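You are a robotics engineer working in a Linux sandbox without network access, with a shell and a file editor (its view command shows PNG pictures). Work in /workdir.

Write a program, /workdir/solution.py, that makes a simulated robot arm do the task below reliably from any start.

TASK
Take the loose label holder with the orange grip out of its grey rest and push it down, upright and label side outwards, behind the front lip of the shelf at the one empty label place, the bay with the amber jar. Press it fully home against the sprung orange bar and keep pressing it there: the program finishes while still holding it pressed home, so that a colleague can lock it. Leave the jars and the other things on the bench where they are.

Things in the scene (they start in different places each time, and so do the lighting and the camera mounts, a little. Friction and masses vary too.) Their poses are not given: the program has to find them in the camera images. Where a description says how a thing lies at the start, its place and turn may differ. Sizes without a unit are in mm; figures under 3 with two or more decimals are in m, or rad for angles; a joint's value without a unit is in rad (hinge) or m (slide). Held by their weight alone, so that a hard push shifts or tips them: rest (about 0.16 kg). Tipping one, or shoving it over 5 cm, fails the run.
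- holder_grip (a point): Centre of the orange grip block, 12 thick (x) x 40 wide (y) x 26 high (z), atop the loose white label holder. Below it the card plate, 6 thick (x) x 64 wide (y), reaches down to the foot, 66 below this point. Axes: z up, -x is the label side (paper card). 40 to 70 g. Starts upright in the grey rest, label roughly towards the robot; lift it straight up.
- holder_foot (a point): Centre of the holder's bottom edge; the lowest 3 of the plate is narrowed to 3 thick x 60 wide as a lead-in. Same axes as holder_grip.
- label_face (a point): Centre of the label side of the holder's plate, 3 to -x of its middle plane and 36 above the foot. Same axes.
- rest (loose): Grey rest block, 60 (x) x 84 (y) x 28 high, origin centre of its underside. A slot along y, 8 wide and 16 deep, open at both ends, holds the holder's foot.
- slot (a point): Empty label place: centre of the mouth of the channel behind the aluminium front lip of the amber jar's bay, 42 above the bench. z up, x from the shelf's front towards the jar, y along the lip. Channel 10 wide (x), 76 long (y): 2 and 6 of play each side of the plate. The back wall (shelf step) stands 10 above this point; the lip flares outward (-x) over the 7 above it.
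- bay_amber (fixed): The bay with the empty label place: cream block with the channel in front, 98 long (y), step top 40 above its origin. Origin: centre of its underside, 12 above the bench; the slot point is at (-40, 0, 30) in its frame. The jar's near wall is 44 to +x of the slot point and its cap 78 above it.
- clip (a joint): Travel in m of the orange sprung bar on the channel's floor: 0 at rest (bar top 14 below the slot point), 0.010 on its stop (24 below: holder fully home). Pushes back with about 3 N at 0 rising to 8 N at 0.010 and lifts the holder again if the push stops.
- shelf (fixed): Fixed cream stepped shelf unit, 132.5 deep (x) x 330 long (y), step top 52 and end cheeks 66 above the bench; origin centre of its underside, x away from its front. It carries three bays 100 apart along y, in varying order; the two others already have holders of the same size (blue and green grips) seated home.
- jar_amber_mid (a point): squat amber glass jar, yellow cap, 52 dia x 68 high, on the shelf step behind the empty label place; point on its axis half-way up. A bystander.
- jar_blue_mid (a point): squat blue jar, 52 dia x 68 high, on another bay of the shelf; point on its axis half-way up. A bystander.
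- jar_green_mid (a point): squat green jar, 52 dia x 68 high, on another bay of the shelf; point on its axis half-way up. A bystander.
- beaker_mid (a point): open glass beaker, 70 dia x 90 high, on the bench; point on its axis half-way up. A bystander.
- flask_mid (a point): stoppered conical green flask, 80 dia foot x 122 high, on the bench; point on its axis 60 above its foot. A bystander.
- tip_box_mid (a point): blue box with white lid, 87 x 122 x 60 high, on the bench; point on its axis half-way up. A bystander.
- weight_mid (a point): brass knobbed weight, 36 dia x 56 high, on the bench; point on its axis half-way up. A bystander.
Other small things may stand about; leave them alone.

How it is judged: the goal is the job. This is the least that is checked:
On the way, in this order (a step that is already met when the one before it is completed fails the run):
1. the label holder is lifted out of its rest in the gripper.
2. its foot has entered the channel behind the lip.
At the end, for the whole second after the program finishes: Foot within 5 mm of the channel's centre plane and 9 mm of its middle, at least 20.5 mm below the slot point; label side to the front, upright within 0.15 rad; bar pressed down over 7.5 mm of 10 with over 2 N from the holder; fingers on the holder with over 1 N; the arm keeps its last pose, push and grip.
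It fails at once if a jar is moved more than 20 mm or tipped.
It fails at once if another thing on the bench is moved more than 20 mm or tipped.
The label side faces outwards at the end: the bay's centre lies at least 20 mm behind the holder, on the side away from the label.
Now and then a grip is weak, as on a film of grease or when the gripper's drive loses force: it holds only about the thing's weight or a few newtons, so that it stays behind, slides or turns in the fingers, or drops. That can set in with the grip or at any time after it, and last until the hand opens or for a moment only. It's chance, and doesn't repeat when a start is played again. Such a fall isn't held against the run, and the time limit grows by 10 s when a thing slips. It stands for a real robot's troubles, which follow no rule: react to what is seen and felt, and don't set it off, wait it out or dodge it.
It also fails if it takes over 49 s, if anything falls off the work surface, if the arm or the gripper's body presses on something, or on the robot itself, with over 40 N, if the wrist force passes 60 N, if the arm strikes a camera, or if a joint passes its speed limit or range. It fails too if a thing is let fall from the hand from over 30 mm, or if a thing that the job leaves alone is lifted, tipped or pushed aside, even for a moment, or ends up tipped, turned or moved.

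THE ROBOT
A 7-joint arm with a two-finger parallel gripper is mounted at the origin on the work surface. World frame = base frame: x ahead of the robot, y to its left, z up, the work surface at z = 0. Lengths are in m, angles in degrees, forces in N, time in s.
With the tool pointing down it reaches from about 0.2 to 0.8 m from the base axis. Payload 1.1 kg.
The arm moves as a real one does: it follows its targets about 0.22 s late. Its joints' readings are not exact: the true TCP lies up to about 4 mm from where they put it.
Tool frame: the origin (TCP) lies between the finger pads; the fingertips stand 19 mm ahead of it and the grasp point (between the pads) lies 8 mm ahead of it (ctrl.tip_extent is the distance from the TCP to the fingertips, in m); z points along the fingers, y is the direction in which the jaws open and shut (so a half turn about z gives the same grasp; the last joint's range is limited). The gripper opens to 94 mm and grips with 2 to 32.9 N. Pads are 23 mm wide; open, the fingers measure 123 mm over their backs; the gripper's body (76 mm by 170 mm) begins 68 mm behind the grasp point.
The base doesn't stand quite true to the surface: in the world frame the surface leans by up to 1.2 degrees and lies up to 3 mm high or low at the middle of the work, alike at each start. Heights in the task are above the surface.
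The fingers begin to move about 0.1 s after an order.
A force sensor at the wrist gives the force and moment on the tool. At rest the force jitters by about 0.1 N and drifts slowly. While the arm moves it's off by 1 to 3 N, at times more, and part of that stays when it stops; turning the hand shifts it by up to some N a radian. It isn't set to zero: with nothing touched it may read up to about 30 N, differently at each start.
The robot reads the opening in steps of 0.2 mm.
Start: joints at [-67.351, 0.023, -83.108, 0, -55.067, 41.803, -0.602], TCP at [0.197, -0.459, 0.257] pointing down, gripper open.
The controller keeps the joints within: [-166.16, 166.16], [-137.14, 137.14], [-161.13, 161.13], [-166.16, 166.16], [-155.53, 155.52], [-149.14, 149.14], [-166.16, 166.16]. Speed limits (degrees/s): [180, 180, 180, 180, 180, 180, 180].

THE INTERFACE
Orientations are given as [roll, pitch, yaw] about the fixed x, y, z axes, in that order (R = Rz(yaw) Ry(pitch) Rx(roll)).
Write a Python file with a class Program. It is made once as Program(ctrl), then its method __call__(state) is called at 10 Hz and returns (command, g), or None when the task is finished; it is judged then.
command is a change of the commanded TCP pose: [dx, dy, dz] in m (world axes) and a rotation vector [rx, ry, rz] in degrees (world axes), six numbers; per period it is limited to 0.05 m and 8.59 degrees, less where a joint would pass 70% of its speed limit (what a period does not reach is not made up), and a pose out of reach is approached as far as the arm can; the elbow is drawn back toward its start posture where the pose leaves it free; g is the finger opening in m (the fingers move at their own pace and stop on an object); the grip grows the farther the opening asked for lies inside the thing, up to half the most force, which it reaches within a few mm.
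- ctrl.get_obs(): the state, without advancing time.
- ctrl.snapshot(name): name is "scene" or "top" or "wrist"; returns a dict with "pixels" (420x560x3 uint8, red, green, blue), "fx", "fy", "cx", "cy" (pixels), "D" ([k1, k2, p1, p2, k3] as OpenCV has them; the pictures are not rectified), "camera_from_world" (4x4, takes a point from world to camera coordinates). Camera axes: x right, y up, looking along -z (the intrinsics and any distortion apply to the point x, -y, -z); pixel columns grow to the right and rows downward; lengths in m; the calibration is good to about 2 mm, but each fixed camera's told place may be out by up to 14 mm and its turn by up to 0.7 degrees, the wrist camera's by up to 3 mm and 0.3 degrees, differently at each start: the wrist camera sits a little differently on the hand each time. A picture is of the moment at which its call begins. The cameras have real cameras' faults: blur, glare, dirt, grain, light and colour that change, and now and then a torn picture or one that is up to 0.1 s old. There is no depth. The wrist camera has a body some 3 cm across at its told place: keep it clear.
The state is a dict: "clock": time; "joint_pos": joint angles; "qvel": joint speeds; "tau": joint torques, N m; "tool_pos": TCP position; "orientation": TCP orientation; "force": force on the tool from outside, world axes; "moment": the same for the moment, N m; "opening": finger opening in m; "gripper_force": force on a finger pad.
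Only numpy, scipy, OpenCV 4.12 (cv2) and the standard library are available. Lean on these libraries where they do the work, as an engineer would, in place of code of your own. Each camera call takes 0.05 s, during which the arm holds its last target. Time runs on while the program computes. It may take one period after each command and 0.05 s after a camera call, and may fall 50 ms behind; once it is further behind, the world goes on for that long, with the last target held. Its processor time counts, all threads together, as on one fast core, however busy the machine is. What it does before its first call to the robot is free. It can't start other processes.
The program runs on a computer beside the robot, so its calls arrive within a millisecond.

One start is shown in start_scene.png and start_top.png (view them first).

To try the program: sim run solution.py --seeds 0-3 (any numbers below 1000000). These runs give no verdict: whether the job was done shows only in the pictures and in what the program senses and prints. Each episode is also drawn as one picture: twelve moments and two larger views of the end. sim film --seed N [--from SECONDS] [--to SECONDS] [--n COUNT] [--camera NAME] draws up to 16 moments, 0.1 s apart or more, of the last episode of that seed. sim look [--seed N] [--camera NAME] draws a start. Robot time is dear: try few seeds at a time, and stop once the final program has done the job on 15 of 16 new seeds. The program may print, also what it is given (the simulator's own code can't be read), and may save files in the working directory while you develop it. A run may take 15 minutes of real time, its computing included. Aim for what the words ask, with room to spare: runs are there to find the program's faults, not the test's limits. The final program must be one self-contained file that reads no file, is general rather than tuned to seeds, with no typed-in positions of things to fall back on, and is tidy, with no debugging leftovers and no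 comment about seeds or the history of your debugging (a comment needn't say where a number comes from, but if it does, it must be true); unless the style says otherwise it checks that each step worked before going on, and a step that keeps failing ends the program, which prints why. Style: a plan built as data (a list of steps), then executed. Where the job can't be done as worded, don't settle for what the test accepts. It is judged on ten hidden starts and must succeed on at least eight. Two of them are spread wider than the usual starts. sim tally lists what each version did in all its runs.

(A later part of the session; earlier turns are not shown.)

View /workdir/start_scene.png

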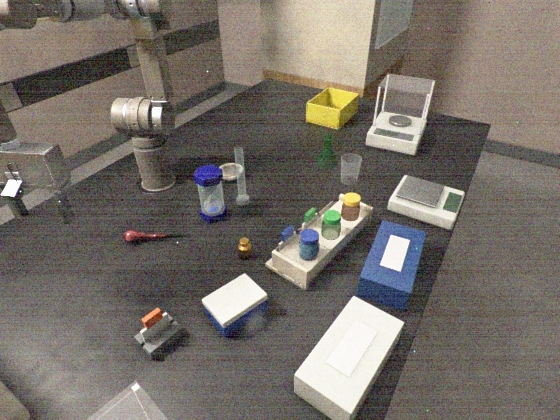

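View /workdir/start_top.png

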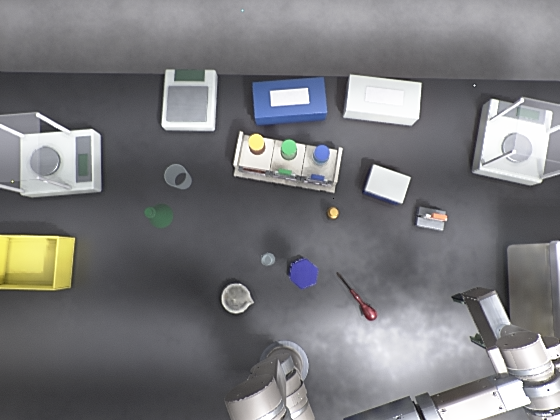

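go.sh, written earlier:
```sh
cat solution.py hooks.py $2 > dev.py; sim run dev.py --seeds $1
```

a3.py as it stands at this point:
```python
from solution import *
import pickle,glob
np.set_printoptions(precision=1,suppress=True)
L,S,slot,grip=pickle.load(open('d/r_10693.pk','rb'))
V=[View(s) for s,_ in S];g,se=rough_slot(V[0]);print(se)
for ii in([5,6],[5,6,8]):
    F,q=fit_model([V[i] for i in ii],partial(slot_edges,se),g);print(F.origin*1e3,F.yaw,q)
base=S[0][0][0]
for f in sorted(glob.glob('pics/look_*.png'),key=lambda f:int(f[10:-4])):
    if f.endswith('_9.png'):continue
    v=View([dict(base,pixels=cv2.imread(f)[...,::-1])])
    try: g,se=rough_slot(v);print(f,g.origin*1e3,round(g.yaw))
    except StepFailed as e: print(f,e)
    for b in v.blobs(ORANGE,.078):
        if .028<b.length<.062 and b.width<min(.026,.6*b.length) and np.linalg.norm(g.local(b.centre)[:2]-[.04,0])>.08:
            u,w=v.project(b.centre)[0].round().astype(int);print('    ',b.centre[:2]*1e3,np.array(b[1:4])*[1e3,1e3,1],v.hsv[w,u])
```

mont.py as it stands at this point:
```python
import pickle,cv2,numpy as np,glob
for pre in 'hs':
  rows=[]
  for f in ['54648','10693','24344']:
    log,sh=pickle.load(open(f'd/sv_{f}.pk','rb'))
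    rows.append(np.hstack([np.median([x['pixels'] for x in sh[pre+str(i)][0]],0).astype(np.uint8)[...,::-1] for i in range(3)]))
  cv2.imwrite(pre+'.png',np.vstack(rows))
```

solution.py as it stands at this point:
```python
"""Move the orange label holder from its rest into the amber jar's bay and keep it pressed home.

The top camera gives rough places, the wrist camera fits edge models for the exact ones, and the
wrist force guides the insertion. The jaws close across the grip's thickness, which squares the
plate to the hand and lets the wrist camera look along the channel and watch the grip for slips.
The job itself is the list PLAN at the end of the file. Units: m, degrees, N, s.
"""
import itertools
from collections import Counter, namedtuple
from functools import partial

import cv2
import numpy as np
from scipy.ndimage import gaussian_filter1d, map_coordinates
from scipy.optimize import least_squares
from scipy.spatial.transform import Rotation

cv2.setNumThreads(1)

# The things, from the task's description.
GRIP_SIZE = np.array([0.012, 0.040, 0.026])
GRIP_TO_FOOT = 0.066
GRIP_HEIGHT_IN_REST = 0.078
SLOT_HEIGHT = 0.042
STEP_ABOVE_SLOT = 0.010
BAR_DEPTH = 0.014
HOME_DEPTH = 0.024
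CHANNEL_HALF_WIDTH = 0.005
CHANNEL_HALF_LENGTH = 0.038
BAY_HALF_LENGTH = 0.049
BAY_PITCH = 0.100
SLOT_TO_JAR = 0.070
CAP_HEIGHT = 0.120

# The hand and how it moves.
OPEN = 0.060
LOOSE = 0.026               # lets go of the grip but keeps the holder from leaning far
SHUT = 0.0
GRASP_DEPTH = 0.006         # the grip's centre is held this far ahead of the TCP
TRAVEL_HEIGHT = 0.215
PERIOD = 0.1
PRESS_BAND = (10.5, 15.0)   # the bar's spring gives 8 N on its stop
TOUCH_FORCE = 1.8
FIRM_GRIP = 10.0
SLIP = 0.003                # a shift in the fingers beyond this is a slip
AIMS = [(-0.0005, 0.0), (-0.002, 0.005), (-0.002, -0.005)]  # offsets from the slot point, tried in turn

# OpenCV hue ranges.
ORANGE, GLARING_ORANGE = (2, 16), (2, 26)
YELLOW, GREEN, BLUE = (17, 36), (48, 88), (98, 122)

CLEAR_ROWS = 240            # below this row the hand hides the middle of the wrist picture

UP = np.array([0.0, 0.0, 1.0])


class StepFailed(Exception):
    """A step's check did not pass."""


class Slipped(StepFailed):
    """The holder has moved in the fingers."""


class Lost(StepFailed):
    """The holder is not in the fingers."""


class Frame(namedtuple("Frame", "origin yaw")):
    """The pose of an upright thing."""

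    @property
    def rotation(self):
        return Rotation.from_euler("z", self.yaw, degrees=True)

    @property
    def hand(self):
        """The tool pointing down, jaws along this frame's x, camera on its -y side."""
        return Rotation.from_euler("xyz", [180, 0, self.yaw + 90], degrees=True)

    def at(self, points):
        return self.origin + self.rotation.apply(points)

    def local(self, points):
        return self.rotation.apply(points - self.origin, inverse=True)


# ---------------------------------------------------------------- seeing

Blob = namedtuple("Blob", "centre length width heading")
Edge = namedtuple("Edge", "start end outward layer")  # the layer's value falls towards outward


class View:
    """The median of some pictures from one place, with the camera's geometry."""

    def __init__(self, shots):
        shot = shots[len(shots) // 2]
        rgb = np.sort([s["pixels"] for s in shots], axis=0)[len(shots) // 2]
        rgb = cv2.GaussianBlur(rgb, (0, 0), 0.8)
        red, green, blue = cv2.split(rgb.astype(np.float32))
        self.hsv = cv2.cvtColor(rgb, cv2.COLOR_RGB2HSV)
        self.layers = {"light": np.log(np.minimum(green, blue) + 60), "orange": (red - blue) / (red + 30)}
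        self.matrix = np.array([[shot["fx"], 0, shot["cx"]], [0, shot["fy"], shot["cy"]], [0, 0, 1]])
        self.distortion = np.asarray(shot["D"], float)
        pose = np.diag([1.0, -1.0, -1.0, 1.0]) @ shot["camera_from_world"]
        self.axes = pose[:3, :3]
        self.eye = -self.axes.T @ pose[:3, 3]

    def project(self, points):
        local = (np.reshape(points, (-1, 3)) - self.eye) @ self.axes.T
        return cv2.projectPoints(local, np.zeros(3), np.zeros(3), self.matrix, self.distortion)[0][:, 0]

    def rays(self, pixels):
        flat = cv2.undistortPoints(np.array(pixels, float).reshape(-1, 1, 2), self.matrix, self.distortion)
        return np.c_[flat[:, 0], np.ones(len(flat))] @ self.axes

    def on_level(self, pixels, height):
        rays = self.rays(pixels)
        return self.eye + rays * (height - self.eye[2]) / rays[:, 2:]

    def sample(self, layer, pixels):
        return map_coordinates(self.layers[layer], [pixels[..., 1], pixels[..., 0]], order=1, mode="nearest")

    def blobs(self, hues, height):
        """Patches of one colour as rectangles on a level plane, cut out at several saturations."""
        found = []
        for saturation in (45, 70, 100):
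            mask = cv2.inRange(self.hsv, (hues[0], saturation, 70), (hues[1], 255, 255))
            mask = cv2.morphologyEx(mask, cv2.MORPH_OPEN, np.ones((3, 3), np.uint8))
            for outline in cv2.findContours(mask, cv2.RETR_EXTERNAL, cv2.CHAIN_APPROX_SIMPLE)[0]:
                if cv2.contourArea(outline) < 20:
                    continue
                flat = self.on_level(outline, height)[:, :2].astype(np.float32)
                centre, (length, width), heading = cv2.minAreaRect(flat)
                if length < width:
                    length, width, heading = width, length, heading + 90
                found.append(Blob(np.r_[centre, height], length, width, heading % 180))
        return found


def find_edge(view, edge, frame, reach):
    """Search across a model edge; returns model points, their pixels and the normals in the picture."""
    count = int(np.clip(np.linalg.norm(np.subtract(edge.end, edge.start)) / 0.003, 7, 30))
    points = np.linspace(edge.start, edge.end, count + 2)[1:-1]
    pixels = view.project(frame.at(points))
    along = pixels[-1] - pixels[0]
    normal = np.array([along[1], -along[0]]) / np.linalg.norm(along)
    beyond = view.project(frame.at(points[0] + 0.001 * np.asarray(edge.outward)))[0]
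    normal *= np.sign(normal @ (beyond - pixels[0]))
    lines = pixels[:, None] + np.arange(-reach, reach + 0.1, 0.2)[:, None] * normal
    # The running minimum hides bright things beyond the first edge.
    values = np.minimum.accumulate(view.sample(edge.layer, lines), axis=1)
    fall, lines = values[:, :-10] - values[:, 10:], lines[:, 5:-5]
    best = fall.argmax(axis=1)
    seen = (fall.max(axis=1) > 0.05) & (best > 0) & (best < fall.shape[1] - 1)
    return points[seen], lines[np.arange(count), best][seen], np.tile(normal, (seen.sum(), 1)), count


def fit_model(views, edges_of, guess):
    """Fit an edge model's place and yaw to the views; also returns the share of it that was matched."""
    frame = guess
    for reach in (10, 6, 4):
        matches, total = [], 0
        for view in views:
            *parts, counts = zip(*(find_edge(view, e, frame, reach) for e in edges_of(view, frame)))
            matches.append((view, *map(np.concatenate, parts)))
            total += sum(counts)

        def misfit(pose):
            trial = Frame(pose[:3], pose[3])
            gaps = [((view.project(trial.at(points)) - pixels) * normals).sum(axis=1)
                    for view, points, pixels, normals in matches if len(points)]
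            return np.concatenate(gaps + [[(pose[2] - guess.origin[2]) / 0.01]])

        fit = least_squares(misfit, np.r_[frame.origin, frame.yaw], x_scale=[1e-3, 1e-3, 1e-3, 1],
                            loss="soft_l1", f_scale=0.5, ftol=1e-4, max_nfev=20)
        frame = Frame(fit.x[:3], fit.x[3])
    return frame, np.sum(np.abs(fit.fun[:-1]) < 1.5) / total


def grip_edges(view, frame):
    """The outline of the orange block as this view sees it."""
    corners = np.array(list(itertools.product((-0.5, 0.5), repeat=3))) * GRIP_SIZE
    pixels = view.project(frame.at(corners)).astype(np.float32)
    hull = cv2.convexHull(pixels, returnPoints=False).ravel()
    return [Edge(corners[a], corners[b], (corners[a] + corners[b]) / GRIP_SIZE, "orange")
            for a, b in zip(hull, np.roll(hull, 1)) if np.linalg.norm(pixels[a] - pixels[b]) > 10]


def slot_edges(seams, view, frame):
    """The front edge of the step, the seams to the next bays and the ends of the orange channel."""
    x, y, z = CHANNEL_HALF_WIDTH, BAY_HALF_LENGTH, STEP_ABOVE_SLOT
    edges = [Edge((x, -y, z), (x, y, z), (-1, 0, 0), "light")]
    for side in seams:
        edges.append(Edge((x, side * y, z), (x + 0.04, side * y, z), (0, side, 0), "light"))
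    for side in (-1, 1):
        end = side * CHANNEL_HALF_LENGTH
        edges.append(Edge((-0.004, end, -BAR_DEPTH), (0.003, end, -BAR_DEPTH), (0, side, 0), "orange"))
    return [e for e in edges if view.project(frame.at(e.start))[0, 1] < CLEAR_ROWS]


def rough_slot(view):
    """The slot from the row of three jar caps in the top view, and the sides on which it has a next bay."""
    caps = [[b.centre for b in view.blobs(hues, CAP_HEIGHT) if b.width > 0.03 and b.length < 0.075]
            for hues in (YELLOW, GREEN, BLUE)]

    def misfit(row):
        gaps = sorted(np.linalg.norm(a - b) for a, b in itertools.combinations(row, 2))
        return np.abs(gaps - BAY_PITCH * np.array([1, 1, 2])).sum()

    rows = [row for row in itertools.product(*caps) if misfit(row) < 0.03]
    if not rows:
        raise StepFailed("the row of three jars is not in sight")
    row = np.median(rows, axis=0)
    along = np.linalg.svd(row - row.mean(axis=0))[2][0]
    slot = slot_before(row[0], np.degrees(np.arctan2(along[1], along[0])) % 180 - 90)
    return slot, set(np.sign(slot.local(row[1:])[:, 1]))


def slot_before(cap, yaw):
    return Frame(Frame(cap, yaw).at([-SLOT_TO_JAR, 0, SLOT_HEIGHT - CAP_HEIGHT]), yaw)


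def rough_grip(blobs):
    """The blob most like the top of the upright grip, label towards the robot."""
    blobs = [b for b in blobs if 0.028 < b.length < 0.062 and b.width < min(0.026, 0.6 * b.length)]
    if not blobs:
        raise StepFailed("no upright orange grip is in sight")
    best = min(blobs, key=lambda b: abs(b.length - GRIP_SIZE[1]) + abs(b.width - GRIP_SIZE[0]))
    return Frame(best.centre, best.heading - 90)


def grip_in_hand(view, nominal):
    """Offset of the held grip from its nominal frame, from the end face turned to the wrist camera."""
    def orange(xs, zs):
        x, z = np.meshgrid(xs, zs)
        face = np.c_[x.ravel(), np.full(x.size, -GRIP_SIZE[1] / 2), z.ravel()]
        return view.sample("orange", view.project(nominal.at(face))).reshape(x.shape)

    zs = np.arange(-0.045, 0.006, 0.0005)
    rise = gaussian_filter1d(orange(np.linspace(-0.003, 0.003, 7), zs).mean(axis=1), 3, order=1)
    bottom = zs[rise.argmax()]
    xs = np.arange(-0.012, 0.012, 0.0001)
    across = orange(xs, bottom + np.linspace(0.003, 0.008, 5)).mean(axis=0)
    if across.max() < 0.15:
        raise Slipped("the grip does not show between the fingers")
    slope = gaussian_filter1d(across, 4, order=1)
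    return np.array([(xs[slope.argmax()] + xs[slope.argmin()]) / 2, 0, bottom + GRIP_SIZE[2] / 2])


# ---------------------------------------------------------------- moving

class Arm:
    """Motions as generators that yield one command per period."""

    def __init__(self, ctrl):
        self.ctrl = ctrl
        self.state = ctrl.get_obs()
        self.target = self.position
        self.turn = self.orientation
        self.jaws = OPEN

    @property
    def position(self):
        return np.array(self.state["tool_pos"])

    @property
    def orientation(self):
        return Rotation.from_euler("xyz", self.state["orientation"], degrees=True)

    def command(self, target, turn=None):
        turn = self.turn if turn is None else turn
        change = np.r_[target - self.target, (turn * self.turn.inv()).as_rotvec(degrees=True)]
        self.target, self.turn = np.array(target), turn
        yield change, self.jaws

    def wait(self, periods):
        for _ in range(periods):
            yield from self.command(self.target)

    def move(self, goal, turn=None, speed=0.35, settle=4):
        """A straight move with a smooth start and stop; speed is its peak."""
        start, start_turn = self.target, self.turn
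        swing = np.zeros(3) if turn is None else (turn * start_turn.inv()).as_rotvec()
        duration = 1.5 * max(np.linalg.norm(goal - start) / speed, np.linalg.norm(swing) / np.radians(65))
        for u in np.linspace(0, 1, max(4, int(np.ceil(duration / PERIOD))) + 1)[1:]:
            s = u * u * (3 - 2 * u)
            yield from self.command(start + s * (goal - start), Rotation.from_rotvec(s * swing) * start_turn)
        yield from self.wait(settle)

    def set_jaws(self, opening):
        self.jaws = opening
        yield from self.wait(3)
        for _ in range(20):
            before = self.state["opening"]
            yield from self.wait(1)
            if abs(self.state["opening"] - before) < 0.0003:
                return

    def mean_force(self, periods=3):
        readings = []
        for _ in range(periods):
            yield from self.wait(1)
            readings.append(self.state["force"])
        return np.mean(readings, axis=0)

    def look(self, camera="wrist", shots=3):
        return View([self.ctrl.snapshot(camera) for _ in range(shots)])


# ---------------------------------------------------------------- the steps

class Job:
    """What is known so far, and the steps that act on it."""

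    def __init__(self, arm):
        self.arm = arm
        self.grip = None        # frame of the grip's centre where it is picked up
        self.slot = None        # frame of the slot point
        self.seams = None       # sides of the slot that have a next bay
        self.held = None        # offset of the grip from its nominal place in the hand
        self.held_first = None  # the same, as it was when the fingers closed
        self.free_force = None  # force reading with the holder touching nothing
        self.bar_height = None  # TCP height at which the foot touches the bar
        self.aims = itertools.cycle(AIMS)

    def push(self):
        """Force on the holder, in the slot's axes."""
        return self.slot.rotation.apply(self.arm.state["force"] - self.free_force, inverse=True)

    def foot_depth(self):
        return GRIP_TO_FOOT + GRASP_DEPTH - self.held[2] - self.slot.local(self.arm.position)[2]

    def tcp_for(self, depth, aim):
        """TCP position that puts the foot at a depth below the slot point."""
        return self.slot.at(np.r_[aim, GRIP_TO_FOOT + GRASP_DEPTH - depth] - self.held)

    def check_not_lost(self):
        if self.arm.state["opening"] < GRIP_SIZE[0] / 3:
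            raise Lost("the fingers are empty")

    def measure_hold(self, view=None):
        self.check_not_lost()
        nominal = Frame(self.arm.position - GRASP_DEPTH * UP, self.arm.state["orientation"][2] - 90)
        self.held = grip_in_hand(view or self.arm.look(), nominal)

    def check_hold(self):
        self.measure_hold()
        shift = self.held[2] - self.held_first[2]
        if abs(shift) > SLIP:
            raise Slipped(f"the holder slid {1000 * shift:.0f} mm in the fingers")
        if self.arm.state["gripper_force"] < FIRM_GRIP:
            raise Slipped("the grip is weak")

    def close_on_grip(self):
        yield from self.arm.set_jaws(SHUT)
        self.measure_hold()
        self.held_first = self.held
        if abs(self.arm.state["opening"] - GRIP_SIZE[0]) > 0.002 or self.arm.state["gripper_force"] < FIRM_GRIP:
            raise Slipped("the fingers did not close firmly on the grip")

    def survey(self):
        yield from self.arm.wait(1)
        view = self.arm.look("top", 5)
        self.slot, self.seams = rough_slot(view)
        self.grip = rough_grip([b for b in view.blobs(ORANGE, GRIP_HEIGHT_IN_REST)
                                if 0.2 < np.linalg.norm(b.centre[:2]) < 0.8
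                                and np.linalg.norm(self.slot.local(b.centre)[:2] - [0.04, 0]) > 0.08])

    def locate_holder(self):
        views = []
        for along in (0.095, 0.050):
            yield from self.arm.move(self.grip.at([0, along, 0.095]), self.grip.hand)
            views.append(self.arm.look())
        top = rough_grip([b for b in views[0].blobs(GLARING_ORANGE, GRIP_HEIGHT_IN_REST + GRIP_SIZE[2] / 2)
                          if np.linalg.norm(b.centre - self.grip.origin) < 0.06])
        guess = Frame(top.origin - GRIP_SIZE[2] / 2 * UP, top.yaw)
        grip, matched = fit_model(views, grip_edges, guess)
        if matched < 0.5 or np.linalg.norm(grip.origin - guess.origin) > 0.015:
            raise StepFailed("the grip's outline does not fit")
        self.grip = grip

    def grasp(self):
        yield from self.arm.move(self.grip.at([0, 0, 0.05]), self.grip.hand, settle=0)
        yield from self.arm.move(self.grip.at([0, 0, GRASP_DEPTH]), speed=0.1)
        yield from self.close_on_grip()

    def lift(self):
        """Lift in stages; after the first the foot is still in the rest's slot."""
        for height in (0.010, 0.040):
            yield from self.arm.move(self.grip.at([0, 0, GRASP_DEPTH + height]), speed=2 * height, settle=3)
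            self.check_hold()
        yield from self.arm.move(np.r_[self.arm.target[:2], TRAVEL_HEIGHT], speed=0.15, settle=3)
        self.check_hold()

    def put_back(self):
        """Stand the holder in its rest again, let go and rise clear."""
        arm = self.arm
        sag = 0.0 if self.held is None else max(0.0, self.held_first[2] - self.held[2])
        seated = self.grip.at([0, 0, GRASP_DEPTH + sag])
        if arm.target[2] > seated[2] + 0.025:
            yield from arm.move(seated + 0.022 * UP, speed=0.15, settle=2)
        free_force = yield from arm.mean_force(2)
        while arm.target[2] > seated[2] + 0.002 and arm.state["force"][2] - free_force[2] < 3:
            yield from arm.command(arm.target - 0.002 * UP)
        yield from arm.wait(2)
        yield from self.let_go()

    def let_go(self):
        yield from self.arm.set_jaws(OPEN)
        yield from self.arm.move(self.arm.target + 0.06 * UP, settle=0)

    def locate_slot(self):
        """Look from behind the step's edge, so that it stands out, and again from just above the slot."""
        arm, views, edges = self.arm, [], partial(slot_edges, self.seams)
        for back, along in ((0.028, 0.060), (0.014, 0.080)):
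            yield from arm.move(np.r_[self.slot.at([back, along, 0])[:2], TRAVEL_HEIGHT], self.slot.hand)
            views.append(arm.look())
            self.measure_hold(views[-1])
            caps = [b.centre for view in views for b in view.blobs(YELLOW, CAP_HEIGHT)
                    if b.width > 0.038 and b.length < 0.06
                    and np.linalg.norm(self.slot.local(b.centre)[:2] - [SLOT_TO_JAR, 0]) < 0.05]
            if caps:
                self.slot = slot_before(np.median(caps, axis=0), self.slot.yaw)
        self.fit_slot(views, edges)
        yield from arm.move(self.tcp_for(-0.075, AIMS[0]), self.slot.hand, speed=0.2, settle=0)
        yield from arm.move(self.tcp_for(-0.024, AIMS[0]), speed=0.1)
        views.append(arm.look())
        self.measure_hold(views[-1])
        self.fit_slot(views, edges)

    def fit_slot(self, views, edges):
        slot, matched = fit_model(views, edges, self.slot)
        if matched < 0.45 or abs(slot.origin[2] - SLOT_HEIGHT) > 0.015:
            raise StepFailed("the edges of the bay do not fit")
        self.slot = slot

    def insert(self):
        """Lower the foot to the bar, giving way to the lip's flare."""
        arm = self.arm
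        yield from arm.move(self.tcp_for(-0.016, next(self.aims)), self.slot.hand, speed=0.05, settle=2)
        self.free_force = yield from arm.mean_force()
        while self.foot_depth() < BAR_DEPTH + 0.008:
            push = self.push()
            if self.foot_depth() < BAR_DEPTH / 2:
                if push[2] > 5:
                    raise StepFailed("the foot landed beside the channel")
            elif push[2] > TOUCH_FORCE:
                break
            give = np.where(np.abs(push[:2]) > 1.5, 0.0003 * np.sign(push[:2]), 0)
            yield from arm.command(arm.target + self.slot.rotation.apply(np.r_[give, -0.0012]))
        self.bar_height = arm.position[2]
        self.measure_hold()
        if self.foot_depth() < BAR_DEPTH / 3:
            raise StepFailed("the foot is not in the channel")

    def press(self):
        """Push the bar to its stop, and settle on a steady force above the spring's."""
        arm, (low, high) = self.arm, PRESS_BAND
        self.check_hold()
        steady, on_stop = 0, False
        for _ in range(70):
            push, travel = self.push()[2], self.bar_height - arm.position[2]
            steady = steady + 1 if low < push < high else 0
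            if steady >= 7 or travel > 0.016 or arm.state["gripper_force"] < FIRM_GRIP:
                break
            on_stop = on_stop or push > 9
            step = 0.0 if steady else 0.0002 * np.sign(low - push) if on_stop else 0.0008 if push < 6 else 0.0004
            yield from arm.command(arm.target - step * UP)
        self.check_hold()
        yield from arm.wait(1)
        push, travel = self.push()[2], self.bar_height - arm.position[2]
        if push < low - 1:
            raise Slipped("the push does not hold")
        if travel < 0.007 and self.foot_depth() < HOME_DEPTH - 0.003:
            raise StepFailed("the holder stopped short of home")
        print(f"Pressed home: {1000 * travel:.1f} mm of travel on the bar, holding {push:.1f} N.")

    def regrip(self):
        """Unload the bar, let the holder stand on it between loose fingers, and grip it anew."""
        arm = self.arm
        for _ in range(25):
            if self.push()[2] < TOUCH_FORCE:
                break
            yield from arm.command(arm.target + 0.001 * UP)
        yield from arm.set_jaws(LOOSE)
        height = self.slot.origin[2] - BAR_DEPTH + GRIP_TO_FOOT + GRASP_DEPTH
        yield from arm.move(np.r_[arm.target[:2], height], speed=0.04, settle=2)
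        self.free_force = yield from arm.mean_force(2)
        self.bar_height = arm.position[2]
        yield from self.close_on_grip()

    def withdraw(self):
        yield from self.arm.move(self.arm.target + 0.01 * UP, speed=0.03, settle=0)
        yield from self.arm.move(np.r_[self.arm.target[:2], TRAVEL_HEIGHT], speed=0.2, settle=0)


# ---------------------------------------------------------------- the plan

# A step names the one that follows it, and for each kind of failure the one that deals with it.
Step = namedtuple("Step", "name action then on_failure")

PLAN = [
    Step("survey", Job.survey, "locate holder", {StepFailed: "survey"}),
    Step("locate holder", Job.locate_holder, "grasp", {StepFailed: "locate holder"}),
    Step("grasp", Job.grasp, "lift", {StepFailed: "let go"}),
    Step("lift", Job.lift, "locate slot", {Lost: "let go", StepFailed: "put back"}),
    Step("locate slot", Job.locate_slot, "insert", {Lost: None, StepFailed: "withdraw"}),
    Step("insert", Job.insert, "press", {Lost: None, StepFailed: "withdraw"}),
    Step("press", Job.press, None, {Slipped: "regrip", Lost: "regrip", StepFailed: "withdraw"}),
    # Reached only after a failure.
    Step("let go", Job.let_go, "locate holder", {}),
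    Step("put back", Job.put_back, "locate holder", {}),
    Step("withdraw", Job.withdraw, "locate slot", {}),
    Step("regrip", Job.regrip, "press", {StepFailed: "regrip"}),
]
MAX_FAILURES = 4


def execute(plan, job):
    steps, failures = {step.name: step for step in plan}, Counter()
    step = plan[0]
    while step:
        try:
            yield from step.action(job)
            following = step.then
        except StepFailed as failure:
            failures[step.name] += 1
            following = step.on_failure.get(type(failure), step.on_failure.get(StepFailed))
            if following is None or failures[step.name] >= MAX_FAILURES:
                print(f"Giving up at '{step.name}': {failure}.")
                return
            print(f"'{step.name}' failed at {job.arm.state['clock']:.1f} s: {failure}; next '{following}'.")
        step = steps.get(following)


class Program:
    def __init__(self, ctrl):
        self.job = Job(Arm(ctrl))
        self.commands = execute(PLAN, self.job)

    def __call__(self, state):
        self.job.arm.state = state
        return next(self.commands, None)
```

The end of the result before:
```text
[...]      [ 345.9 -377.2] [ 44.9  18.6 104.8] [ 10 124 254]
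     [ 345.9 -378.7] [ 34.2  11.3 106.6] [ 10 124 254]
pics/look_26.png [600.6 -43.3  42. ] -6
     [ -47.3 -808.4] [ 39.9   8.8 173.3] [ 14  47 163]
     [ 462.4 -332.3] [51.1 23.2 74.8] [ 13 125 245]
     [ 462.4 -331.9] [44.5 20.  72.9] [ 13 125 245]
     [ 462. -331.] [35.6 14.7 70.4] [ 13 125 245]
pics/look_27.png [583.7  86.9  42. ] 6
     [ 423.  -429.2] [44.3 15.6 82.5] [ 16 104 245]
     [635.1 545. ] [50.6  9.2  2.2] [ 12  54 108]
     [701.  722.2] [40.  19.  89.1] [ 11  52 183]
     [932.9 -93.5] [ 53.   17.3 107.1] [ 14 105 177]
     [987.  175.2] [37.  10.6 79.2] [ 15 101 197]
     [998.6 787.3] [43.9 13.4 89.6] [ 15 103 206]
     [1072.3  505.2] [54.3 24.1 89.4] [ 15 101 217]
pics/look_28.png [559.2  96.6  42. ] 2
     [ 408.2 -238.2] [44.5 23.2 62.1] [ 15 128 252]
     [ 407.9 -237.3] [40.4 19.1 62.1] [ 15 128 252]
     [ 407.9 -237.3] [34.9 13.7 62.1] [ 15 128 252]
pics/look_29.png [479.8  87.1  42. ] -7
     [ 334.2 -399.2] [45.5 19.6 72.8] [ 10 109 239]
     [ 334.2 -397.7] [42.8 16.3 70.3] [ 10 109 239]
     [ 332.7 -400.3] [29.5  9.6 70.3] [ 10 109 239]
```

```bash
cd /workdir; python3 -c "
import cv2,numpy as np
I=[cv2.resize(cv2.imread(f'pics/look_{i}.png')[110:290,180:460],None,fx=3,fy=3,interpolation=cv2.INTER_CUBIC) for i in (20,16,27,24)]
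cv2.imwrite('m.png',np.vstack([np.hstack(I[i:i+2]) for i in (0,2)]))"
```

View /workdir/m.png

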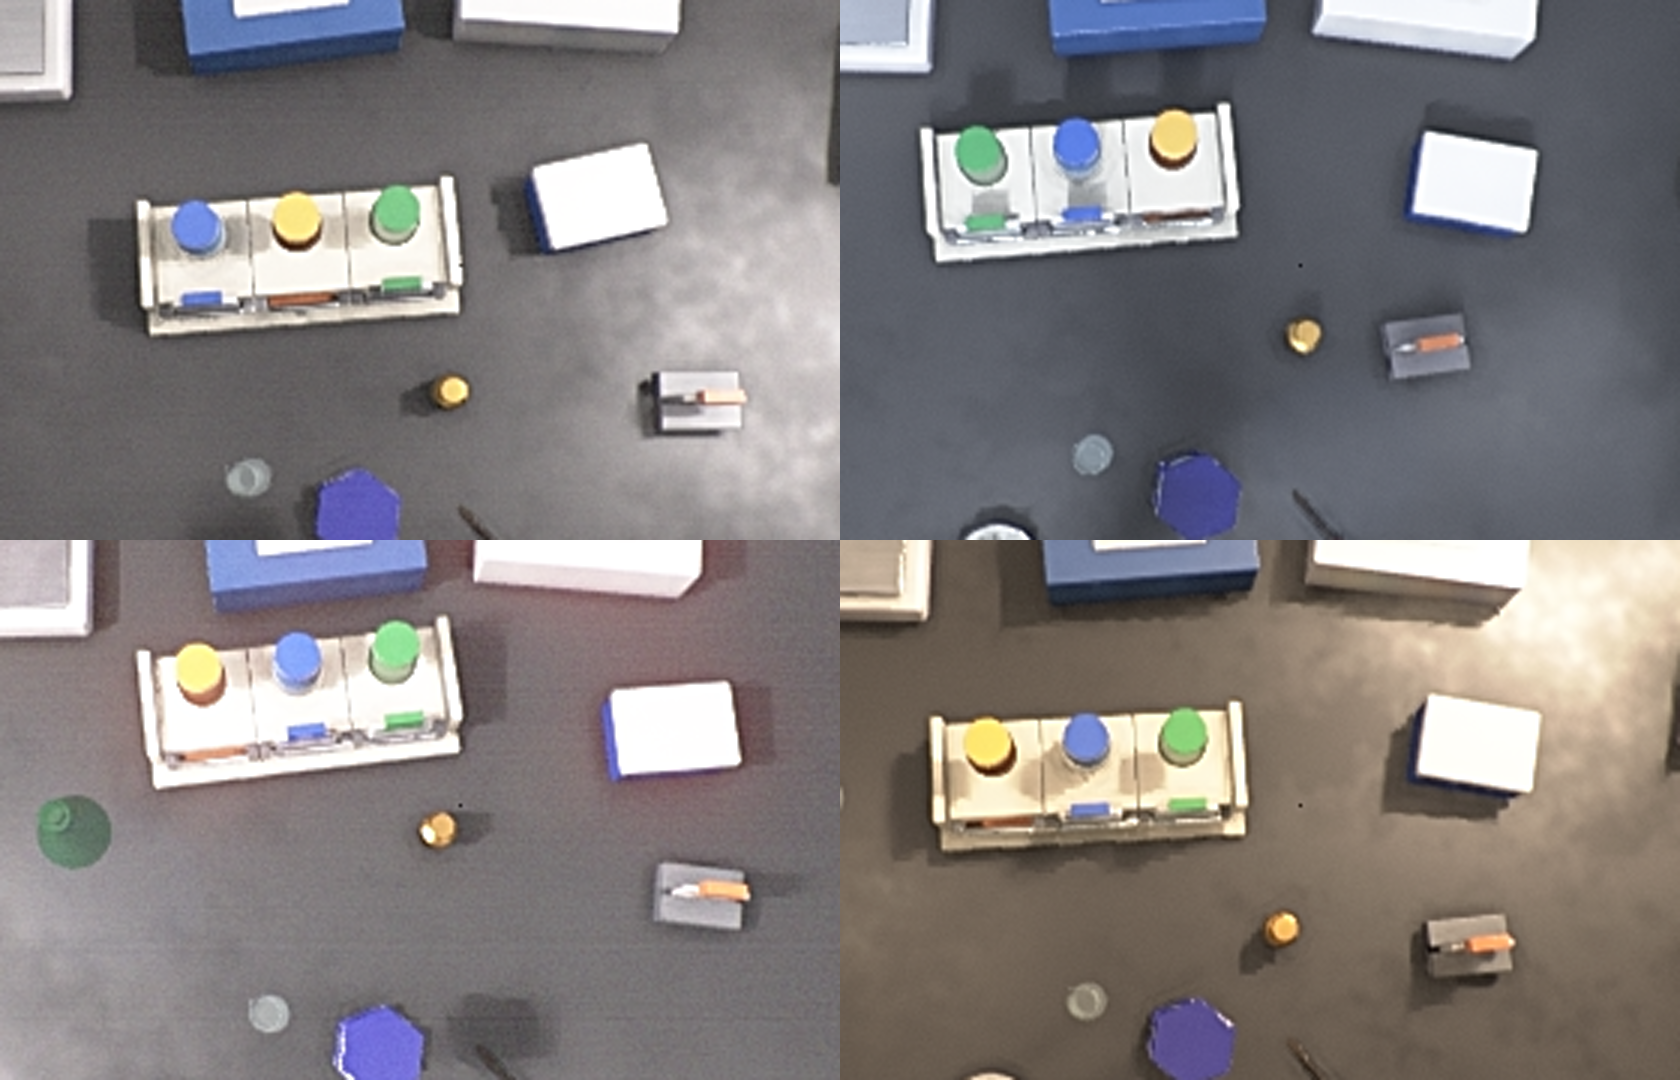

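```bash
cd /workdir; python3 - <<'E'
s=open('solution.py').read()
a=s.index('def rough_grip');b=s.index('def grip_in_hand')
s=s[:a]+'''def grip_candidates(view, centre, radius, cell):
    """Places around centre that look like the upright grip from above, best first, label towards the robot."""
    height = GRIP_HEIGHT_IN_REST + GRIP_SIZE[2] / 2
    ticks = np.arange(-radius, radius, cell)
    grid = np.stack(np.broadcast_arrays(centre[0] + ticks, centre[1] + ticks[:, None], height), axis=-1)
    pixels = cv2.resize(view.project(grid[2::5, 2::5]).reshape(len(ticks[2::5]), -1, 2), None, fx=5, fy=5)
    plan = cv2.remap(view.layers["vivid"], pixels[:len(ticks), :len(ticks)].astype(np.float32), None,
                     cv2.INTER_LINEAR)
    half = int(0.036 / cell)
    x, y = np.meshgrid(*[np.arange(-half, half + 1) * cell] * 2)
    yaws, scores = np.radians(np.arange(-80, 81, 10)), []
    for yaw in yaws:
        across, along = np.abs(x * np.cos(yaw) + y * np.sin(yaw)), np.abs(y * np.cos(yaw) - x * np.sin(yaw))
        beyond = np.maximum(across - GRIP_SIZE[0] / 2, along - GRIP_SIZE[1] / 2)
        block, ring = beyond < 0, (beyond > 0.002) & (beyond < 0.010)
        scores.append(cv2.filter2D(plan, -1, block / block.sum() - 2 * ring / ring.sum()))
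    best = np.max(scores, axis=0)
    peaks = np.argwhere((best == cv2.dilate(best, np.ones(x.shape, np.uint8))) & (best > 10))
    return [Frame(grid[i, j] - GRIP_SIZE[2] / 2 * UP, np.degrees(yaws[np.argmax([s[i, j] for s in scores])]))
            for i, j in sorted(peaks, key=lambda p: -best[tuple(p)])]


'''+s[b:]
s=s.replace('''        red, green, blue = cv2.split(rgb.astype(np.float32))
''','''        # White balance: most of any picture is grey bench.
        coarse = rgb[::6, ::6].reshape(-1, 3) + 1.0
        cast = np.median(coarse / coarse[:, 1:2], axis=0)
        rgb = cv2.transform(rgb, np.diag(cast.min() / cast))
        red, green, blue = cv2.split(rgb.astype(np.float32))
''').replace('''        self.layers = {"light": np.log(np.minimum(green, blue) + 60), "orange": (red - blue) / (red + 30)}
''','''        self.layers = {
            "light": np.log(np.minimum(green, blue) + 60),
            "orange": (red - blue) / (red + 30),
            "vivid": np.maximum(0, np.minimum(red - blue, 4 * np.minimum(red - green, green - blue) + 20)),
        }
''')
s=s.replace('''Edge((-0.004, end, -BAR_DEPTH), (0.003, end, -BAR_DEPTH)''','''Edge((-0.005, end, -FLOOR_DEPTH), (0.002, end, -FLOOR_DEPTH)''').replace("HOME_DEPTH = 0.024\n","HOME_DEPTH = 0.024\nFLOOR_DEPTH = 0.030\n")
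a=s.index('        self.grip = rough_grip(');b=s.index('    def grasp(')
s=s[:a]+'''        places = [grip for grip in grip_candidates(view, view.eye, 0.66, 0.003)
                  if 0.2 < np.linalg.norm(grip.origin[:2]) < 0.8
                  and np.linalg.norm(self.slot.local(grip.origin)[:2] - [0.04, 0]) > 0.09
                  and all(np.linalg.norm(grip.origin - other) > 0.03 for other in self.ruled_out)]
        if not places:
            self.ruled_out.clear()
            raise StepFailed("no upright orange grip is in sight")
        self.grip = places[0]

    def locate_holder(self):
        views, guess = [], self.grip
        for along in (0.085, 0.040):
            yield from self.arm.move(guess.at([0, along, 0.095]), guess.hand)
            views.append(self.arm.look())
            if len(views) == 1:
                places = grip_candidates(views[0], guess.origin, 0.06, 0.0015)
                if not places:
                    self.ruled_out.append(guess.origin)
                    raise Lost("the grip is not where it seemed to be")
                guess = places[0]
        grip, matched = fit_model(views, grip_edges, guess)
        if matched < 0.5 or np.linalg.norm(grip.origin - guess.origin) > 0.015:
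            self.grip = Frame(guess.at([0.01, 0, 0]), guess.yaw)  # look past any dirt on the lens next time
            raise StepFailed("the grip's outline does not fit")
        self.grip = grip

    def stand_back(self):
        """Clear the top camera's view."""
        yield from self.arm.move(np.r_[self.arm.target[:2], TRAVEL_HEIGHT], settle=0)
        yield from self.arm.move(*self.start_pose)

'''+s[b:]
s=s.replace('''        self.grip = None        #''','''        self.start_pose = arm.target, arm.turn
        self.ruled_out = []     # places that looked like the grip but were not
        self.grip = None        #''')
s=s.replace('{StepFailed: "locate holder"}','{Lost: "stand back", StepFailed: "locate holder"}').replace('''    Step("let go"''','''    Step("stand back", Job.stand_back, "survey", {}),
    Step("let go"''')
s=s.replace('''        self.fit_slot(views, edges)
        yield''','''        self.fit_slot(views, edges)
        self.slot.origin[2] = SLOT_HEIGHT  # the high views alone give the height poorly
        yield''').replace("abs(slot.origin[2] - SLOT_HEIGHT) > 0.015","abs(slot.origin[2] - SLOT_HEIGHT) > 0.025")
open('solution.py','w').write(s)
E
cat > a3.py <<'E'
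src=open('solution.py').read().replace("    return [Frame(grid[i, j]","    global SC;SC=sorted([best[tuple(p)] for p in peaks])[::-1]\n    return [Frame(grid[i, j]")
exec(src)
import pickle,glob,time
np.set_printoptions(precision=1,suppress=True)
L,S,slot,grip=pickle.load(open('d/r_10693.pk','rb'))
V=[View(s) for s,_ in S];g,se=rough_slot(V[0])
for ii in([5,6],[5,6,8]):
    F,q=fit_model([V[i] for i in ii],partial(slot_edges,se),g);print(F.origin*1e3,F.yaw,q)
base=S[0][0][0]
for f in sorted(glob.glob('pics/look_*.png'),key=lambda f:int(f[10:-4])):
    if f.endswith('_9.png'):continue
    v=View([dict(base,pixels=cv2.imread(f)[...,::-1])]);t=time.time()
    try: g,se=rough_slot(v)
    except StepFailed as e: print(f,e)
    C=grip_candidates(v,v.eye,.66,.003)
    print(f[10:],g.origin[:2]*1e3,round(g.yaw),[((c.origin[:2]*1e3).round().tolist(),round(c.yaw),round(s)) for c,s in zip(C,SC) if .2<np.linalg.norm(c.origin[:2])<.8 and np.linalg.norm(g.local(c.origin)[:2]-[.04,0])>.09][:3],round(time.time()-t,2))
for f in ['54648','10693','24344']:
    log,sh=pickle.load(open(f'd/sv_{f}.pk','rb'));v=View(sh['h0'][0]);print([(c.origin*1e3,c.yaw) for c in grip_candidates(v,v.eye,.09,.0015)],SC)
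E
python3 a3.py
```

```text
[609.6 128.2  37.8] -6.728506585255821 1.0
[609.7 128.2  38. ] -6.699381184618766 0.8109756097560976
1.png [538.  101.7] -15 [([387.0, -355.0], -20, 60), ([390.0, -106.0], 70, 34)] 0.12
2.png [480.1   6.5] 13 [([363.0, -439.0], 20, 69), ([381.0, -160.0], 20, 27)] 0.11
3.png [523.6 109.1] -14 [([348.0, -376.0], 0, 62), ([390.0, -211.0], -70, 31), ([177.0, -223.0], 0, 13)] 0.11
4.png [ 551.2 -126.6] 0 [([465.0, -403.0], 0, 65), ([402.0, -130.0], 0, 32)] 0.11
5.png [563.9 188.7] -14 [([381.0, -193.0], 30, 61), ([465.0, -175.0], 0, 38)] 0.11
6.png [607.  126.1] -6 [([411.0, -367.0], 0, 64), ([456.0, -127.0], -80, 38)] 0.11
7.png [455.3 127. ] -4 [([312.0, -337.0], 0, 60), ([360.0, -112.0], 0, 37)] 0.11
8.png [517.  -46.7] -10 [([384.0, -403.0], -20, 64), ([423.0, -187.0], 0, 38)] 0.11
10.png [492.3 212.7] -1 [([348.0, -289.0], -20, 69), ([450.0, -124.0], -80, 32), ([-126.0, -436.0], 0, 12)] 0.11
11.png [415.3 -50. ] -12 [([270.0, -331.0], 10, 64), ([372.0, -145.0], 0, 43)] 0.11
12.png [542.9 138.7] 5 [([447.0, -325.0], 10, 68), ([441.0, -133.0], 0, 36)] 0.11
13.png [586.4 -83.9] -14 [([489.0, -358.0], 0, 56), ([456.0, -196.0], 0, 31)] 0.11
14.png [565.2  -1.7] -1 [([441.0, -337.0], -20, 59), ([387.0, 686.0], 0, 37), ([459.0, -169.0], 60, 29)] 0.11
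15.png [579.7 237.3] -4 [([477.0, -229.0], 10, 57), ([429.0, -130.0], 0, 22), ([189.0, -238.0], -60, 12)] 0.11
16.png [575.4 -42.1] 4 [([435.0, -301.0], 0, 69), ([444.0, -169.0], 70, 35), ([534.0, 182.0], 0, 11)] 0.11
17.png [547.6 102.4] -8 [([357.0, -259.0], 30, 72), ([492.0, -166.0], 0, 38)] 0.11
18.png [450.8  31.8] -15 [([360.0, -259.0], -10, 67), ([390.0, -133.0], 0, 34)] 0.12
19.png [483.1 -66.4] -6 [([399.0, -355.0], -30, 49), ([387.0, -220.0], 80, 30), ([342.0, 665.0], 80, 14)] 0.11
20.png [493.1  -4.9] 4 [([390.0, -148.0], 80, 36), ([378.0, -418.0], 0, 21)] 0.11
21.png [578.1 -51.8] -2 [([456.0, -277.0], -30, 62), ([429.0, -127.0], 20, 43), ([171.0, -205.0], 80, 16)] 0.11
22.png [539.7 177.1] -5 [([420.0, -334.0], -30, 56), ([411.0, -127.0], -20, 26)] 0.11
23.png [513.9 -83.1] -9 [([429.0, -352.0], -20, 59), ([399.0, -181.0], 0, 36)] 0.11
24.png [510.3 141.4] 2 [([372.0, -346.0], 0, 47), ([393.0, -139.0], -20, 30)] 0.11
25.png [495.6  -5.8] 13 [([345.0, -373.0], 20, 62), ([393.0, -172.0], 0, 37)] 0.11
26.png [601.5 -41.6] -6 [([462.0, -328.0], -20, 61), ([504.0, -112.0], 0, 38), ([255.0, 686.0], 0, 11)] 0.11
27.png [583.9  86.9] 6 [([426.0, -424.0], 0, 54), ([489.0, -145.0], 70, 40), ([681.0, -142.0], -80, 13)] 0.11
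28.png [559.2  96.5] 2 [([408.0, -235.0], -30, 67), ([474.0, -157.0], 0, 28)] 0.11
29.png [479.1  86.4] -7 [([336.0, -394.0], -20, 68), ([369.0, -187.0], -70, 24)] 0.11
[(array([ 403.2, -187.5,   78. ]), np.float64(29.999999999999996)), (array([ 469.2, -184.5,   78. ]), np.float64(-80.0))] [np.float32(106.56024), np.float32(50.051327)]
[(array([ 413.7, -377.5,   78. ]), np.float64(0.0))] [np.float32(140.17894)]
[(array([ 334.6, -348.3,   78. ]), np.float64(0.0))] [np.float32(100.2134)]
```

```bash
cd /workdir; python3 - <<'E'
s=open('solution.py').read()
s=s.replace('''        scores.append(cv2.filter2D(plan, -1, block / block.sum() - 2 * ring / ring.sum()))''','''        flanks = ring & (along < GRIP_SIZE[1] / 3)  # these tell the grip from round things
        kernel = block / block.sum() - 0.8 * ring / ring.sum() - flanks / flanks.sum()
        scores.append(cv2.filter2D(plan, -1, kernel))''')
open('solution.py','w').write(s)
E
python3 a3.py | cut -c1-130
```

```text
[609.6 128.2  37.8] -6.728506585255821 1.0
[609.7 128.2  38. ] -6.699381184618766 0.8109756097560976
1.png [538.  101.7] -15 [([387.0, -355.0], -30, 57)] 0.12
2.png [480.1   6.5] 13 [([363.0, -439.0], 20, 69)] 0.11
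3.png [523.6 109.1] -14 [([348.0, -376.0], 10, 66), ([177.0, -223.0], 0, 12), ([234.0, -175.0], 0, 10)] 0.11
4.png [ 551.2 -126.6] 0 [([465.0, -403.0], 0, 66)] 0.11
5.png [563.9 188.7] -14 [([381.0, -190.0], 30, 58), ([465.0, -172.0], 10, 15)] 0.11
6.png [607.  126.1] -6 [([411.0, -367.0], 0, 65), ([465.0, -121.0], 0, 13), ([558.0, -43.0], -10, 11)] 0.12
7.png [455.3 127. ] -4 [([312.0, -337.0], 0, 57), ([360.0, -109.0], -20, 21)] 0.12
8.png [517.  -46.7] -10 [([384.0, -403.0], -20, 64), ([423.0, -187.0], 30, 18)] 0.11
10.png [492.3 212.7] -1 [([348.0, -286.0], -20, 69), ([-123.0, -436.0], 0, 14), ([447.0, -127.0], -80, 10)] 0.11
11.png [415.3 -50. ] -12 [([270.0, -331.0], 10, 61), ([372.0, -142.0], 0, 21)] 0.11
12.png [542.9 138.7] 5 [([447.0, -325.0], 10, 70)] 0.11
13.png [586.4 -83.9] -14 [([489.0, -358.0], 0, 53), ([456.0, -196.0], 0, 16)] 0.11
14.png [565.2  -1.7] -1 [([441.0, -334.0], -10, 61), ([387.0, 686.0], 0, 50), ([459.0, -169.0], 60, 10)] 0.11
15.png [579.7 237.3] -4 [([477.0, -229.0], 10, 55), ([192.0, -238.0], -60, 13), ([429.0, -130.0], 0, 12)] 0.11
16.png [575.4 -42.1] 4 [([435.0, -301.0], 0, 67), ([540.0, 83.0], 0, 14), ([534.0, 179.0], 0, 13)] 0.11
17.png [547.6 102.4] -8 [([357.0, -259.0], 30, 69), ([492.0, -163.0], 0, 11)] 0.11
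18.png [450.8  31.8] -15 [([360.0, -259.0], -10, 67), ([513.0, 578.0], 0, 10)] 0.11
19.png [483.1 -66.4] -6 [([399.0, -355.0], -30, 49), ([210.0, 686.0], 0, 14), ([393.0, -220.0], -60, 13)] 0.12
20.png [493.1  -4.9] 4 [([378.0, -418.0], 0, 22), ([393.0, -148.0], 80, 13), ([576.0, -142.0], -80, 10)] 0.11
21.png [578.1 -51.8] -2 [([456.0, -277.0], -30, 52), ([426.0, -121.0], 30, 22), ([168.0, -205.0], -80, 14)] 0.11
22.png [539.7 177.1] -5 [([423.0, -331.0], -30, 55)] 0.11
23.png [513.9 -83.1] -9 [([429.0, -352.0], -10, 59), ([402.0, -178.0], 0, 10)] 0.12
24.png [510.3 141.4] 2 [([372.0, -346.0], 0, 45), ([390.0, -142.0], 0, 10)] 0.11
25.png [495.6  -5.8] 13 [([345.0, -373.0], 20, 61)] 0.11
26.png [601.5 -41.6] -6 [([462.0, -328.0], -10, 58), ([504.0, -118.0], 0, 17)] 0.11
27.png [583.9  86.9] 6 [([426.0, -424.0], 0, 56), ([486.0, -145.0], 80, 21), ([375.0, 686.0], 0, 16)] 0.15
28.png [559.2  96.5] 2 [([408.0, -235.0], -30, 62), ([474.0, -160.0], 0, 22)] 0.17
29.png [479.1  86.4] -7 [([336.0, -394.0], -20, 67), ([360.0, -190.0], -80, 14)] 0.11
[(array([ 403.2, -187.5,   78. ]), np.float64(29.999999999999996)), (array([ 493.2, -181.5,   78. ]), np.float64(-80.0))] [np.floa
[(array([ 413.7, -377.5,   78. ]), np.float64(0.0))] [np.float32(141.14627)]
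[(array([ 334.6, -348.3,   78. ]), np.float64(0.0))] [np.float32(101.85593)]
```

```bash
cd /workdir; sed -i 's/origin\[:2\]) < 0.8$/origin[:2]) < 0.75/; s/^                     cv2.INTER_LINEAR)/                     cv2.INTER_LINEAR, borderMode=cv2.BORDER_REPLICATE)/' solution.py; sh go.sh 28-35
```

```text
seed 28: ran (23.68 s, 0.13 s of it while the program computed)
  peaks (forces smoothed over 0.04 s; joint_speed as a share of its limit): {'wrist_N': 12.78, 'joint_speed': 0.39}
  printed:
      3.5 grip_edges [ 388.4 -250.3   80.9] -11.53 q 0.95 moved [ 0.3 -0.1  2.9] -1.5
      5.7 inhand [0.9 0.  1. ]
      6.9 inhand [0.9 0.  1. ]
      8.0 inhand [0.8 0.  1. ]
      9.3 inhand [1.  0.  0.5]
      11.6 inhand [1.  0.  1.5]
      12.5 inhand [0.6 0.  0.5]
      12.5 slot [474.4  43.1  41. ] -13.82 q 0.73 moved [-0.3 -0.8 -1. ] -0.9
      14.6 inhand [1.  0.  0.5]
      14.6 slot [474.2  40.4  55.7] -13.84 q 0.62 moved [-0.2 -2.7 13.7] -0.0
      19.1 inhand [0.9 0.  0.5]
      19.1 inhand [ 0.8  0.  -1.5]
      22.1 inhand [0.9 0.  0.5]
    Pressed home: 14.4 mm of travel on the bar, holding 13.0 N.
    tag 43752 tcp-slot [-1.  -0.1 34.4] F [-2.6 -1.7 13. ] grip 16.4
seed 29: ran (21.77 s, 0.12 s of it while the program computed)
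  peaks (forces smoothed over 0.04 s; joint_speed as a share of its limit): {'wrist_N': 12.47, 'joint_speed': 0.5}
  printed:
      3.3 grip_edges [ 406.1 -330.8   86.5] -30.8 q 0.82 moved [ 0.4 -0.1  8.5] -0.8
      5.5 inhand [-0.7  0.  -2. ]
      6.7 inhand [-0.6  0.  -2. ]
      7.8 inhand [-0.6  0.  -2. ]
      9.1 inhand [-0.8  0.  -1.5]
      11.3 inhand [-0.5  0.  -1.5]
      12.2 inhand [-1.   0.  -2.5]
      12.2 slot [490.3 -46.2  40.5] -6.9 q 1.0 moved [-1.1  2.  -1.5] -1.2
      14.3 inhand [-0.9  0.  -2. ]
      14.3 slot [490.5 -46.4  41.5] -7.04 q 0.87 moved [ 0.1 -0.1 -0.5] -0.1
      17.8 inhand [-0.8  0.  -2.5]
      17.8 inhand [-0.8  0.  -4. ]
      20.2 inhand [-1.   0.  -2.5]
    Pressed home: 9.7 mm of travel on the bar, holding 12.9 N.
    tag 34620 tcp-slot [ 1.  -0.4 54.2] F [-2.3 -1.2 12.9] grip 16.5
seed 30: ran (22.07 s, 0.12 s of it while the program computed)
  peaks (forces smoothed over 0.04 s; joint_speed as a share of its limit): {'wrist_N': 12.43, 'joint_speed': 0.36}
  printed:
      2.9 grip_edges [ 392.9 -416.7   83.2] -1.8 q 0.92 moved [ 0.5 -0.2  5.2] -1.8
      5.1 inhand [-0.6  0.   0. ]
      6.3 inhand [-0.5  0.   0. ]
      7.4 inhand [-0.7  0.   0.5]
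      8.7 inhand [-0.5  0.   0. ]
      11.4 inhand [-9.   0.   0.5]
      12.3 inhand [-9.  0.  0.]
      12.3 slot [510.8  -5.5  38.9] 1.78 q 0.94 moved [-0.3  1.3 -3.1] -1.7
      14.4 inhand [-2.  0.  0.]
      14.4 slot [510.9  -5.4  39.8] 1.81 q 0.86 moved [ 0.1  0.1 -2.2] 0.0
      18.0 inhand [-0.7  0.  -0.5]
      18.0 inhand [-0.7  0.  -2. ]
      20.5 inhand [-0.8  0.   0. ]
    Pressed home: 9.7 mm of travel on the bar, holding 12.9 N.
    tag 10687 tcp-slot [ 1.9 -0.2 50.9] F [-3.1 -0.7 12.9] grip 16.5
seed 31: ran (22.57 s, 0.12 s of it while the program computed)
  peaks (forces smoothed over 0.04 s; joint_speed as a share of its limit): {'wrist_N': 12.39, 'joint_speed': 0.43}
  printed:
      3.7 grip_edges [ 484.6 -295.6   82.6] -31.79 q 0.81 moved [0.6 0.5 4.6] -1.8
      5.9 inhand [-2.5  0.  -2. ]
      7.1 inhand [-2.4  0.  -2. ]
      8.2 inhand [-2.7  0.  -1.5]
      9.5 inhand [-2.8  0.  -1.5]
      11.6 inhand [-2.4  0.  -1. ]
      12.5 inhand [-3.2  0.  -1.5]
      12.5 slot [598.5 -64.   38.8] -1.62 q 0.86 moved [-0.5  1.5 -3.2] -1.7
      14.6 inhand [-2.7  0.  -1.5]
      14.6 slot [598.7 -64.1  39.5] -1.59 q 0.71 moved [ 0.1 -0.1 -2.5] 0.0
      18.2 inhand [-2.5  0.  -1.5]
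      18.2 inhand [-2.6  0.  -3. ]
      21.0 inhand [-2.8  0.  -1.5]
    Pressed home: 9.9 mm of travel on the bar, holding 12.8 N.
    tag 50315 tcp-slot [ 3.1 -0.3 52.3] F [-2.  -0.5 12.8] grip 16.5
seed 32: ran (26.33 s, 0.08 s of it while the program computed)
  peaks (forces smoothed over 0.04 s; joint_speed as a share of its limit): {'wrist_N': 12.79, 'joint_speed': 0.5}
  printed:
      3.3 grip_edges [ 408.5 -334.4   83.5] -31.15 q 0.91 moved [1.  0.1 5.5] -1.1
      5.4 inhand [-0.1  0.   0. ]
      6.7 inhand [-0.1  0.  -2.5]
      7.7 inhand [-0.2  0.  -2.5]
      9.1 inhand [-0.3  0.  -2.5]
      12.3 inhand [ 0.1  0.  -2. ]
      13.3 inhand [-0.2  0.  -3. ]
      13.3 slot [528.8 173.9  37.1] -5.62 q 1.0 moved [-0.6 -1.  -4.9] 0.1
      15.3 inhand [-0.3  0.  -3. ]
      15.3 slot [529.1 174.1  40.5] -5.43 q 0.84 moved [ 0.3  0.3 -1.5] 0.2
      19.1 inhand [-0.1  0.  -3. ]
      19.1 inhand [ 0.1  0.  -3.5]
    'press' failed at 19.1 s: the holder slid -4 mm in the fingers; next 'regrip'.
      22.0 inhand [-0.1  0.  -3.5]
      22.0 inhand [-0.1  0.  -3.5]
      24.8 inhand [-0.3  0.  -3.5]
    Pressed home: 11.4 mm of travel on the bar, holding 12.5 N.
    tag 19923 tcp-slot [ 0.2 -0.4 49.1] F [-2.9 -1.4 12.5] grip 16.4
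seed 33: ran (21.63 s, 0.08 s of it while the program computed)
  peaks (forces smoothed over 0.04 s; joint_speed as a share of its limit): {'wrist_N': 12.71, 'joint_speed': 0.38}
  printed:
      3.3 grip_edges [ 431.  -341.6   82.4] -14.86 q 0.79 moved [-0.5 -0.5  4.4] -4.9
      5.4 inhand [-0.4  0.   0. ]
      6.7 inhand [-0.5  0.   0.5]
      7.7 inhand [-0.7  0.   0.5]
      9.1 inhand [-0.8  0.   0.5]
      11.1 inhand [-0.5  0.   1. ]
      12.1 inhand [-0.9  0.   0.5]
      12.1 slot [504.4 -70.2  39. ] -7.65 q 1.0 moved [-0.3  0.6 -3. ] -0.7
      14.1 inhand [-0.8  0.   0. ]
      14.1 slot [504.4 -70.2  39.1] -7.79 q 0.85 moved [ 0.   0.  -2.9] -0.1
      17.6 inhand [-0.7  0.  -0.5]
      17.6 inhand [-0.7  0.  -1.5]
      20.1 inhand [-0.8  0.   0. ]
    Pressed home: 10.0 mm of travel on the bar, holding 12.7 N.
    tag 2960 tcp-slot [ 0.7 -0.3 52.8] F [-3.4 -0.6 12.7] grip 16.5
seed 34: ran (22.57 s, 0.12 s of it while the program computed)
  peaks (forces smoothed over 0.04 s; joint_speed as a share of its limit): {'wrist_N': 12.44, 'joint_speed': 0.37}
  printed:
      3.0 grip_edges [ 394.5 -354.5   85.4] 7.19 q 0.9 moved [ 0.4 -0.5  7.4] 7.2
      5.2 inhand [ 0.4  0.  -1. ]
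      6.4 inhand [ 0.5  0.  -1. ]
      7.5 inhand [ 0.6  0.  -0.5]
      8.8 inhand [ 0.8  0.  -0.5]
      11.9 inhand [ 0.9  0.  -1. ]
      12.8 inhand [ 0.8  0.  -1. ]
      12.8 slot [515.2 154.   42.3] 3.84 q 0.98 moved [-1.   1.4  0.3] -0.9
      14.9 inhand [ 0.5  0.  -1.5]
      14.9 slot [515.2 153.8  40.4] 3.84 q 0.79 moved [-0.  -0.2 -1.6] -0.0
      18.5 inhand [ 0.4  0.  -1.5]
      18.5 inhand [ 0.4  0.  -3. ]
      21.0 inhand [ 0.4  0.  -1. ]
    Pressed home: 9.9 mm of travel on the bar, holding 12.5 N.
    tag 71308 tcp-slot [-0.6 -0.2 51.9] F [-3.1 -1.6 12.5] grip 16.4
seed 35: ran (21.94 s, 0.09 s of it while the program computed)
  peaks (forces smoothed over 0.04 s; joint_speed as a share of its limit): {'wrist_N': 12.64, 'joint_speed': 0.25}
  printed:
      2.9 grip_edges [ 361.7 -360.3   79.2] 17.35 q 0.81 moved [ 0.2 -0.5  1.2] -2.7
      5.0 inhand [-0.9  0.   2.5]
      6.3 inhand [-1.   0.   2.5]
      7.3 inhand [-1.1  0.   3. ]
      8.7 inhand [-1.2  0.   3. ]
      11.2 inhand [1. 0. 3.]
      12.2 inhand [-1.5  0.   3. ]
      12.2 slot [506.5   2.7  38.9] 12.39 q 1.0 moved [-1.5  0.8 -3.1] -0.8
      14.2 inhand [-1.2  0.   2.5]
      14.2 slot [506.6   2.6  38.6] 12.32 q 0.89 moved [ 0.  -0.  -3.4] -0.1
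      17.9 inhand [-1.   0.   2.5]
      17.9 inhand [-0.9  0.   1. ]
      20.4 inhand [-1.1  0.   3. ]
    Pressed home: 9.8 mm of travel on the bar, holding 12.8 N.
    tag 27799 tcp-slot [ 1.  -0.9 48.3] F [-2.6 -0.4 12.8] grip 16.4
seed 28 drawn, picture: /workdir/pics/film_13_28.png
seed 29 drawn, picture: /workdir/pics/film_13_29.png
seed 30 drawn, picture: /workdir/pics/film_13_30.png
seed 31 drawn, picture: /workdir/pics/film_13_31.png
seed 32 drawn, picture: /workdir/pics/film_13_32.png
seed 33 drawn, picture: /workdir/pics/film_13_33.png
seed 34 drawn, picture: /workdir/pics/film_13_34.png
seed 35 drawn, picture: /workdir/pics/film_13_35.png
8 run
```

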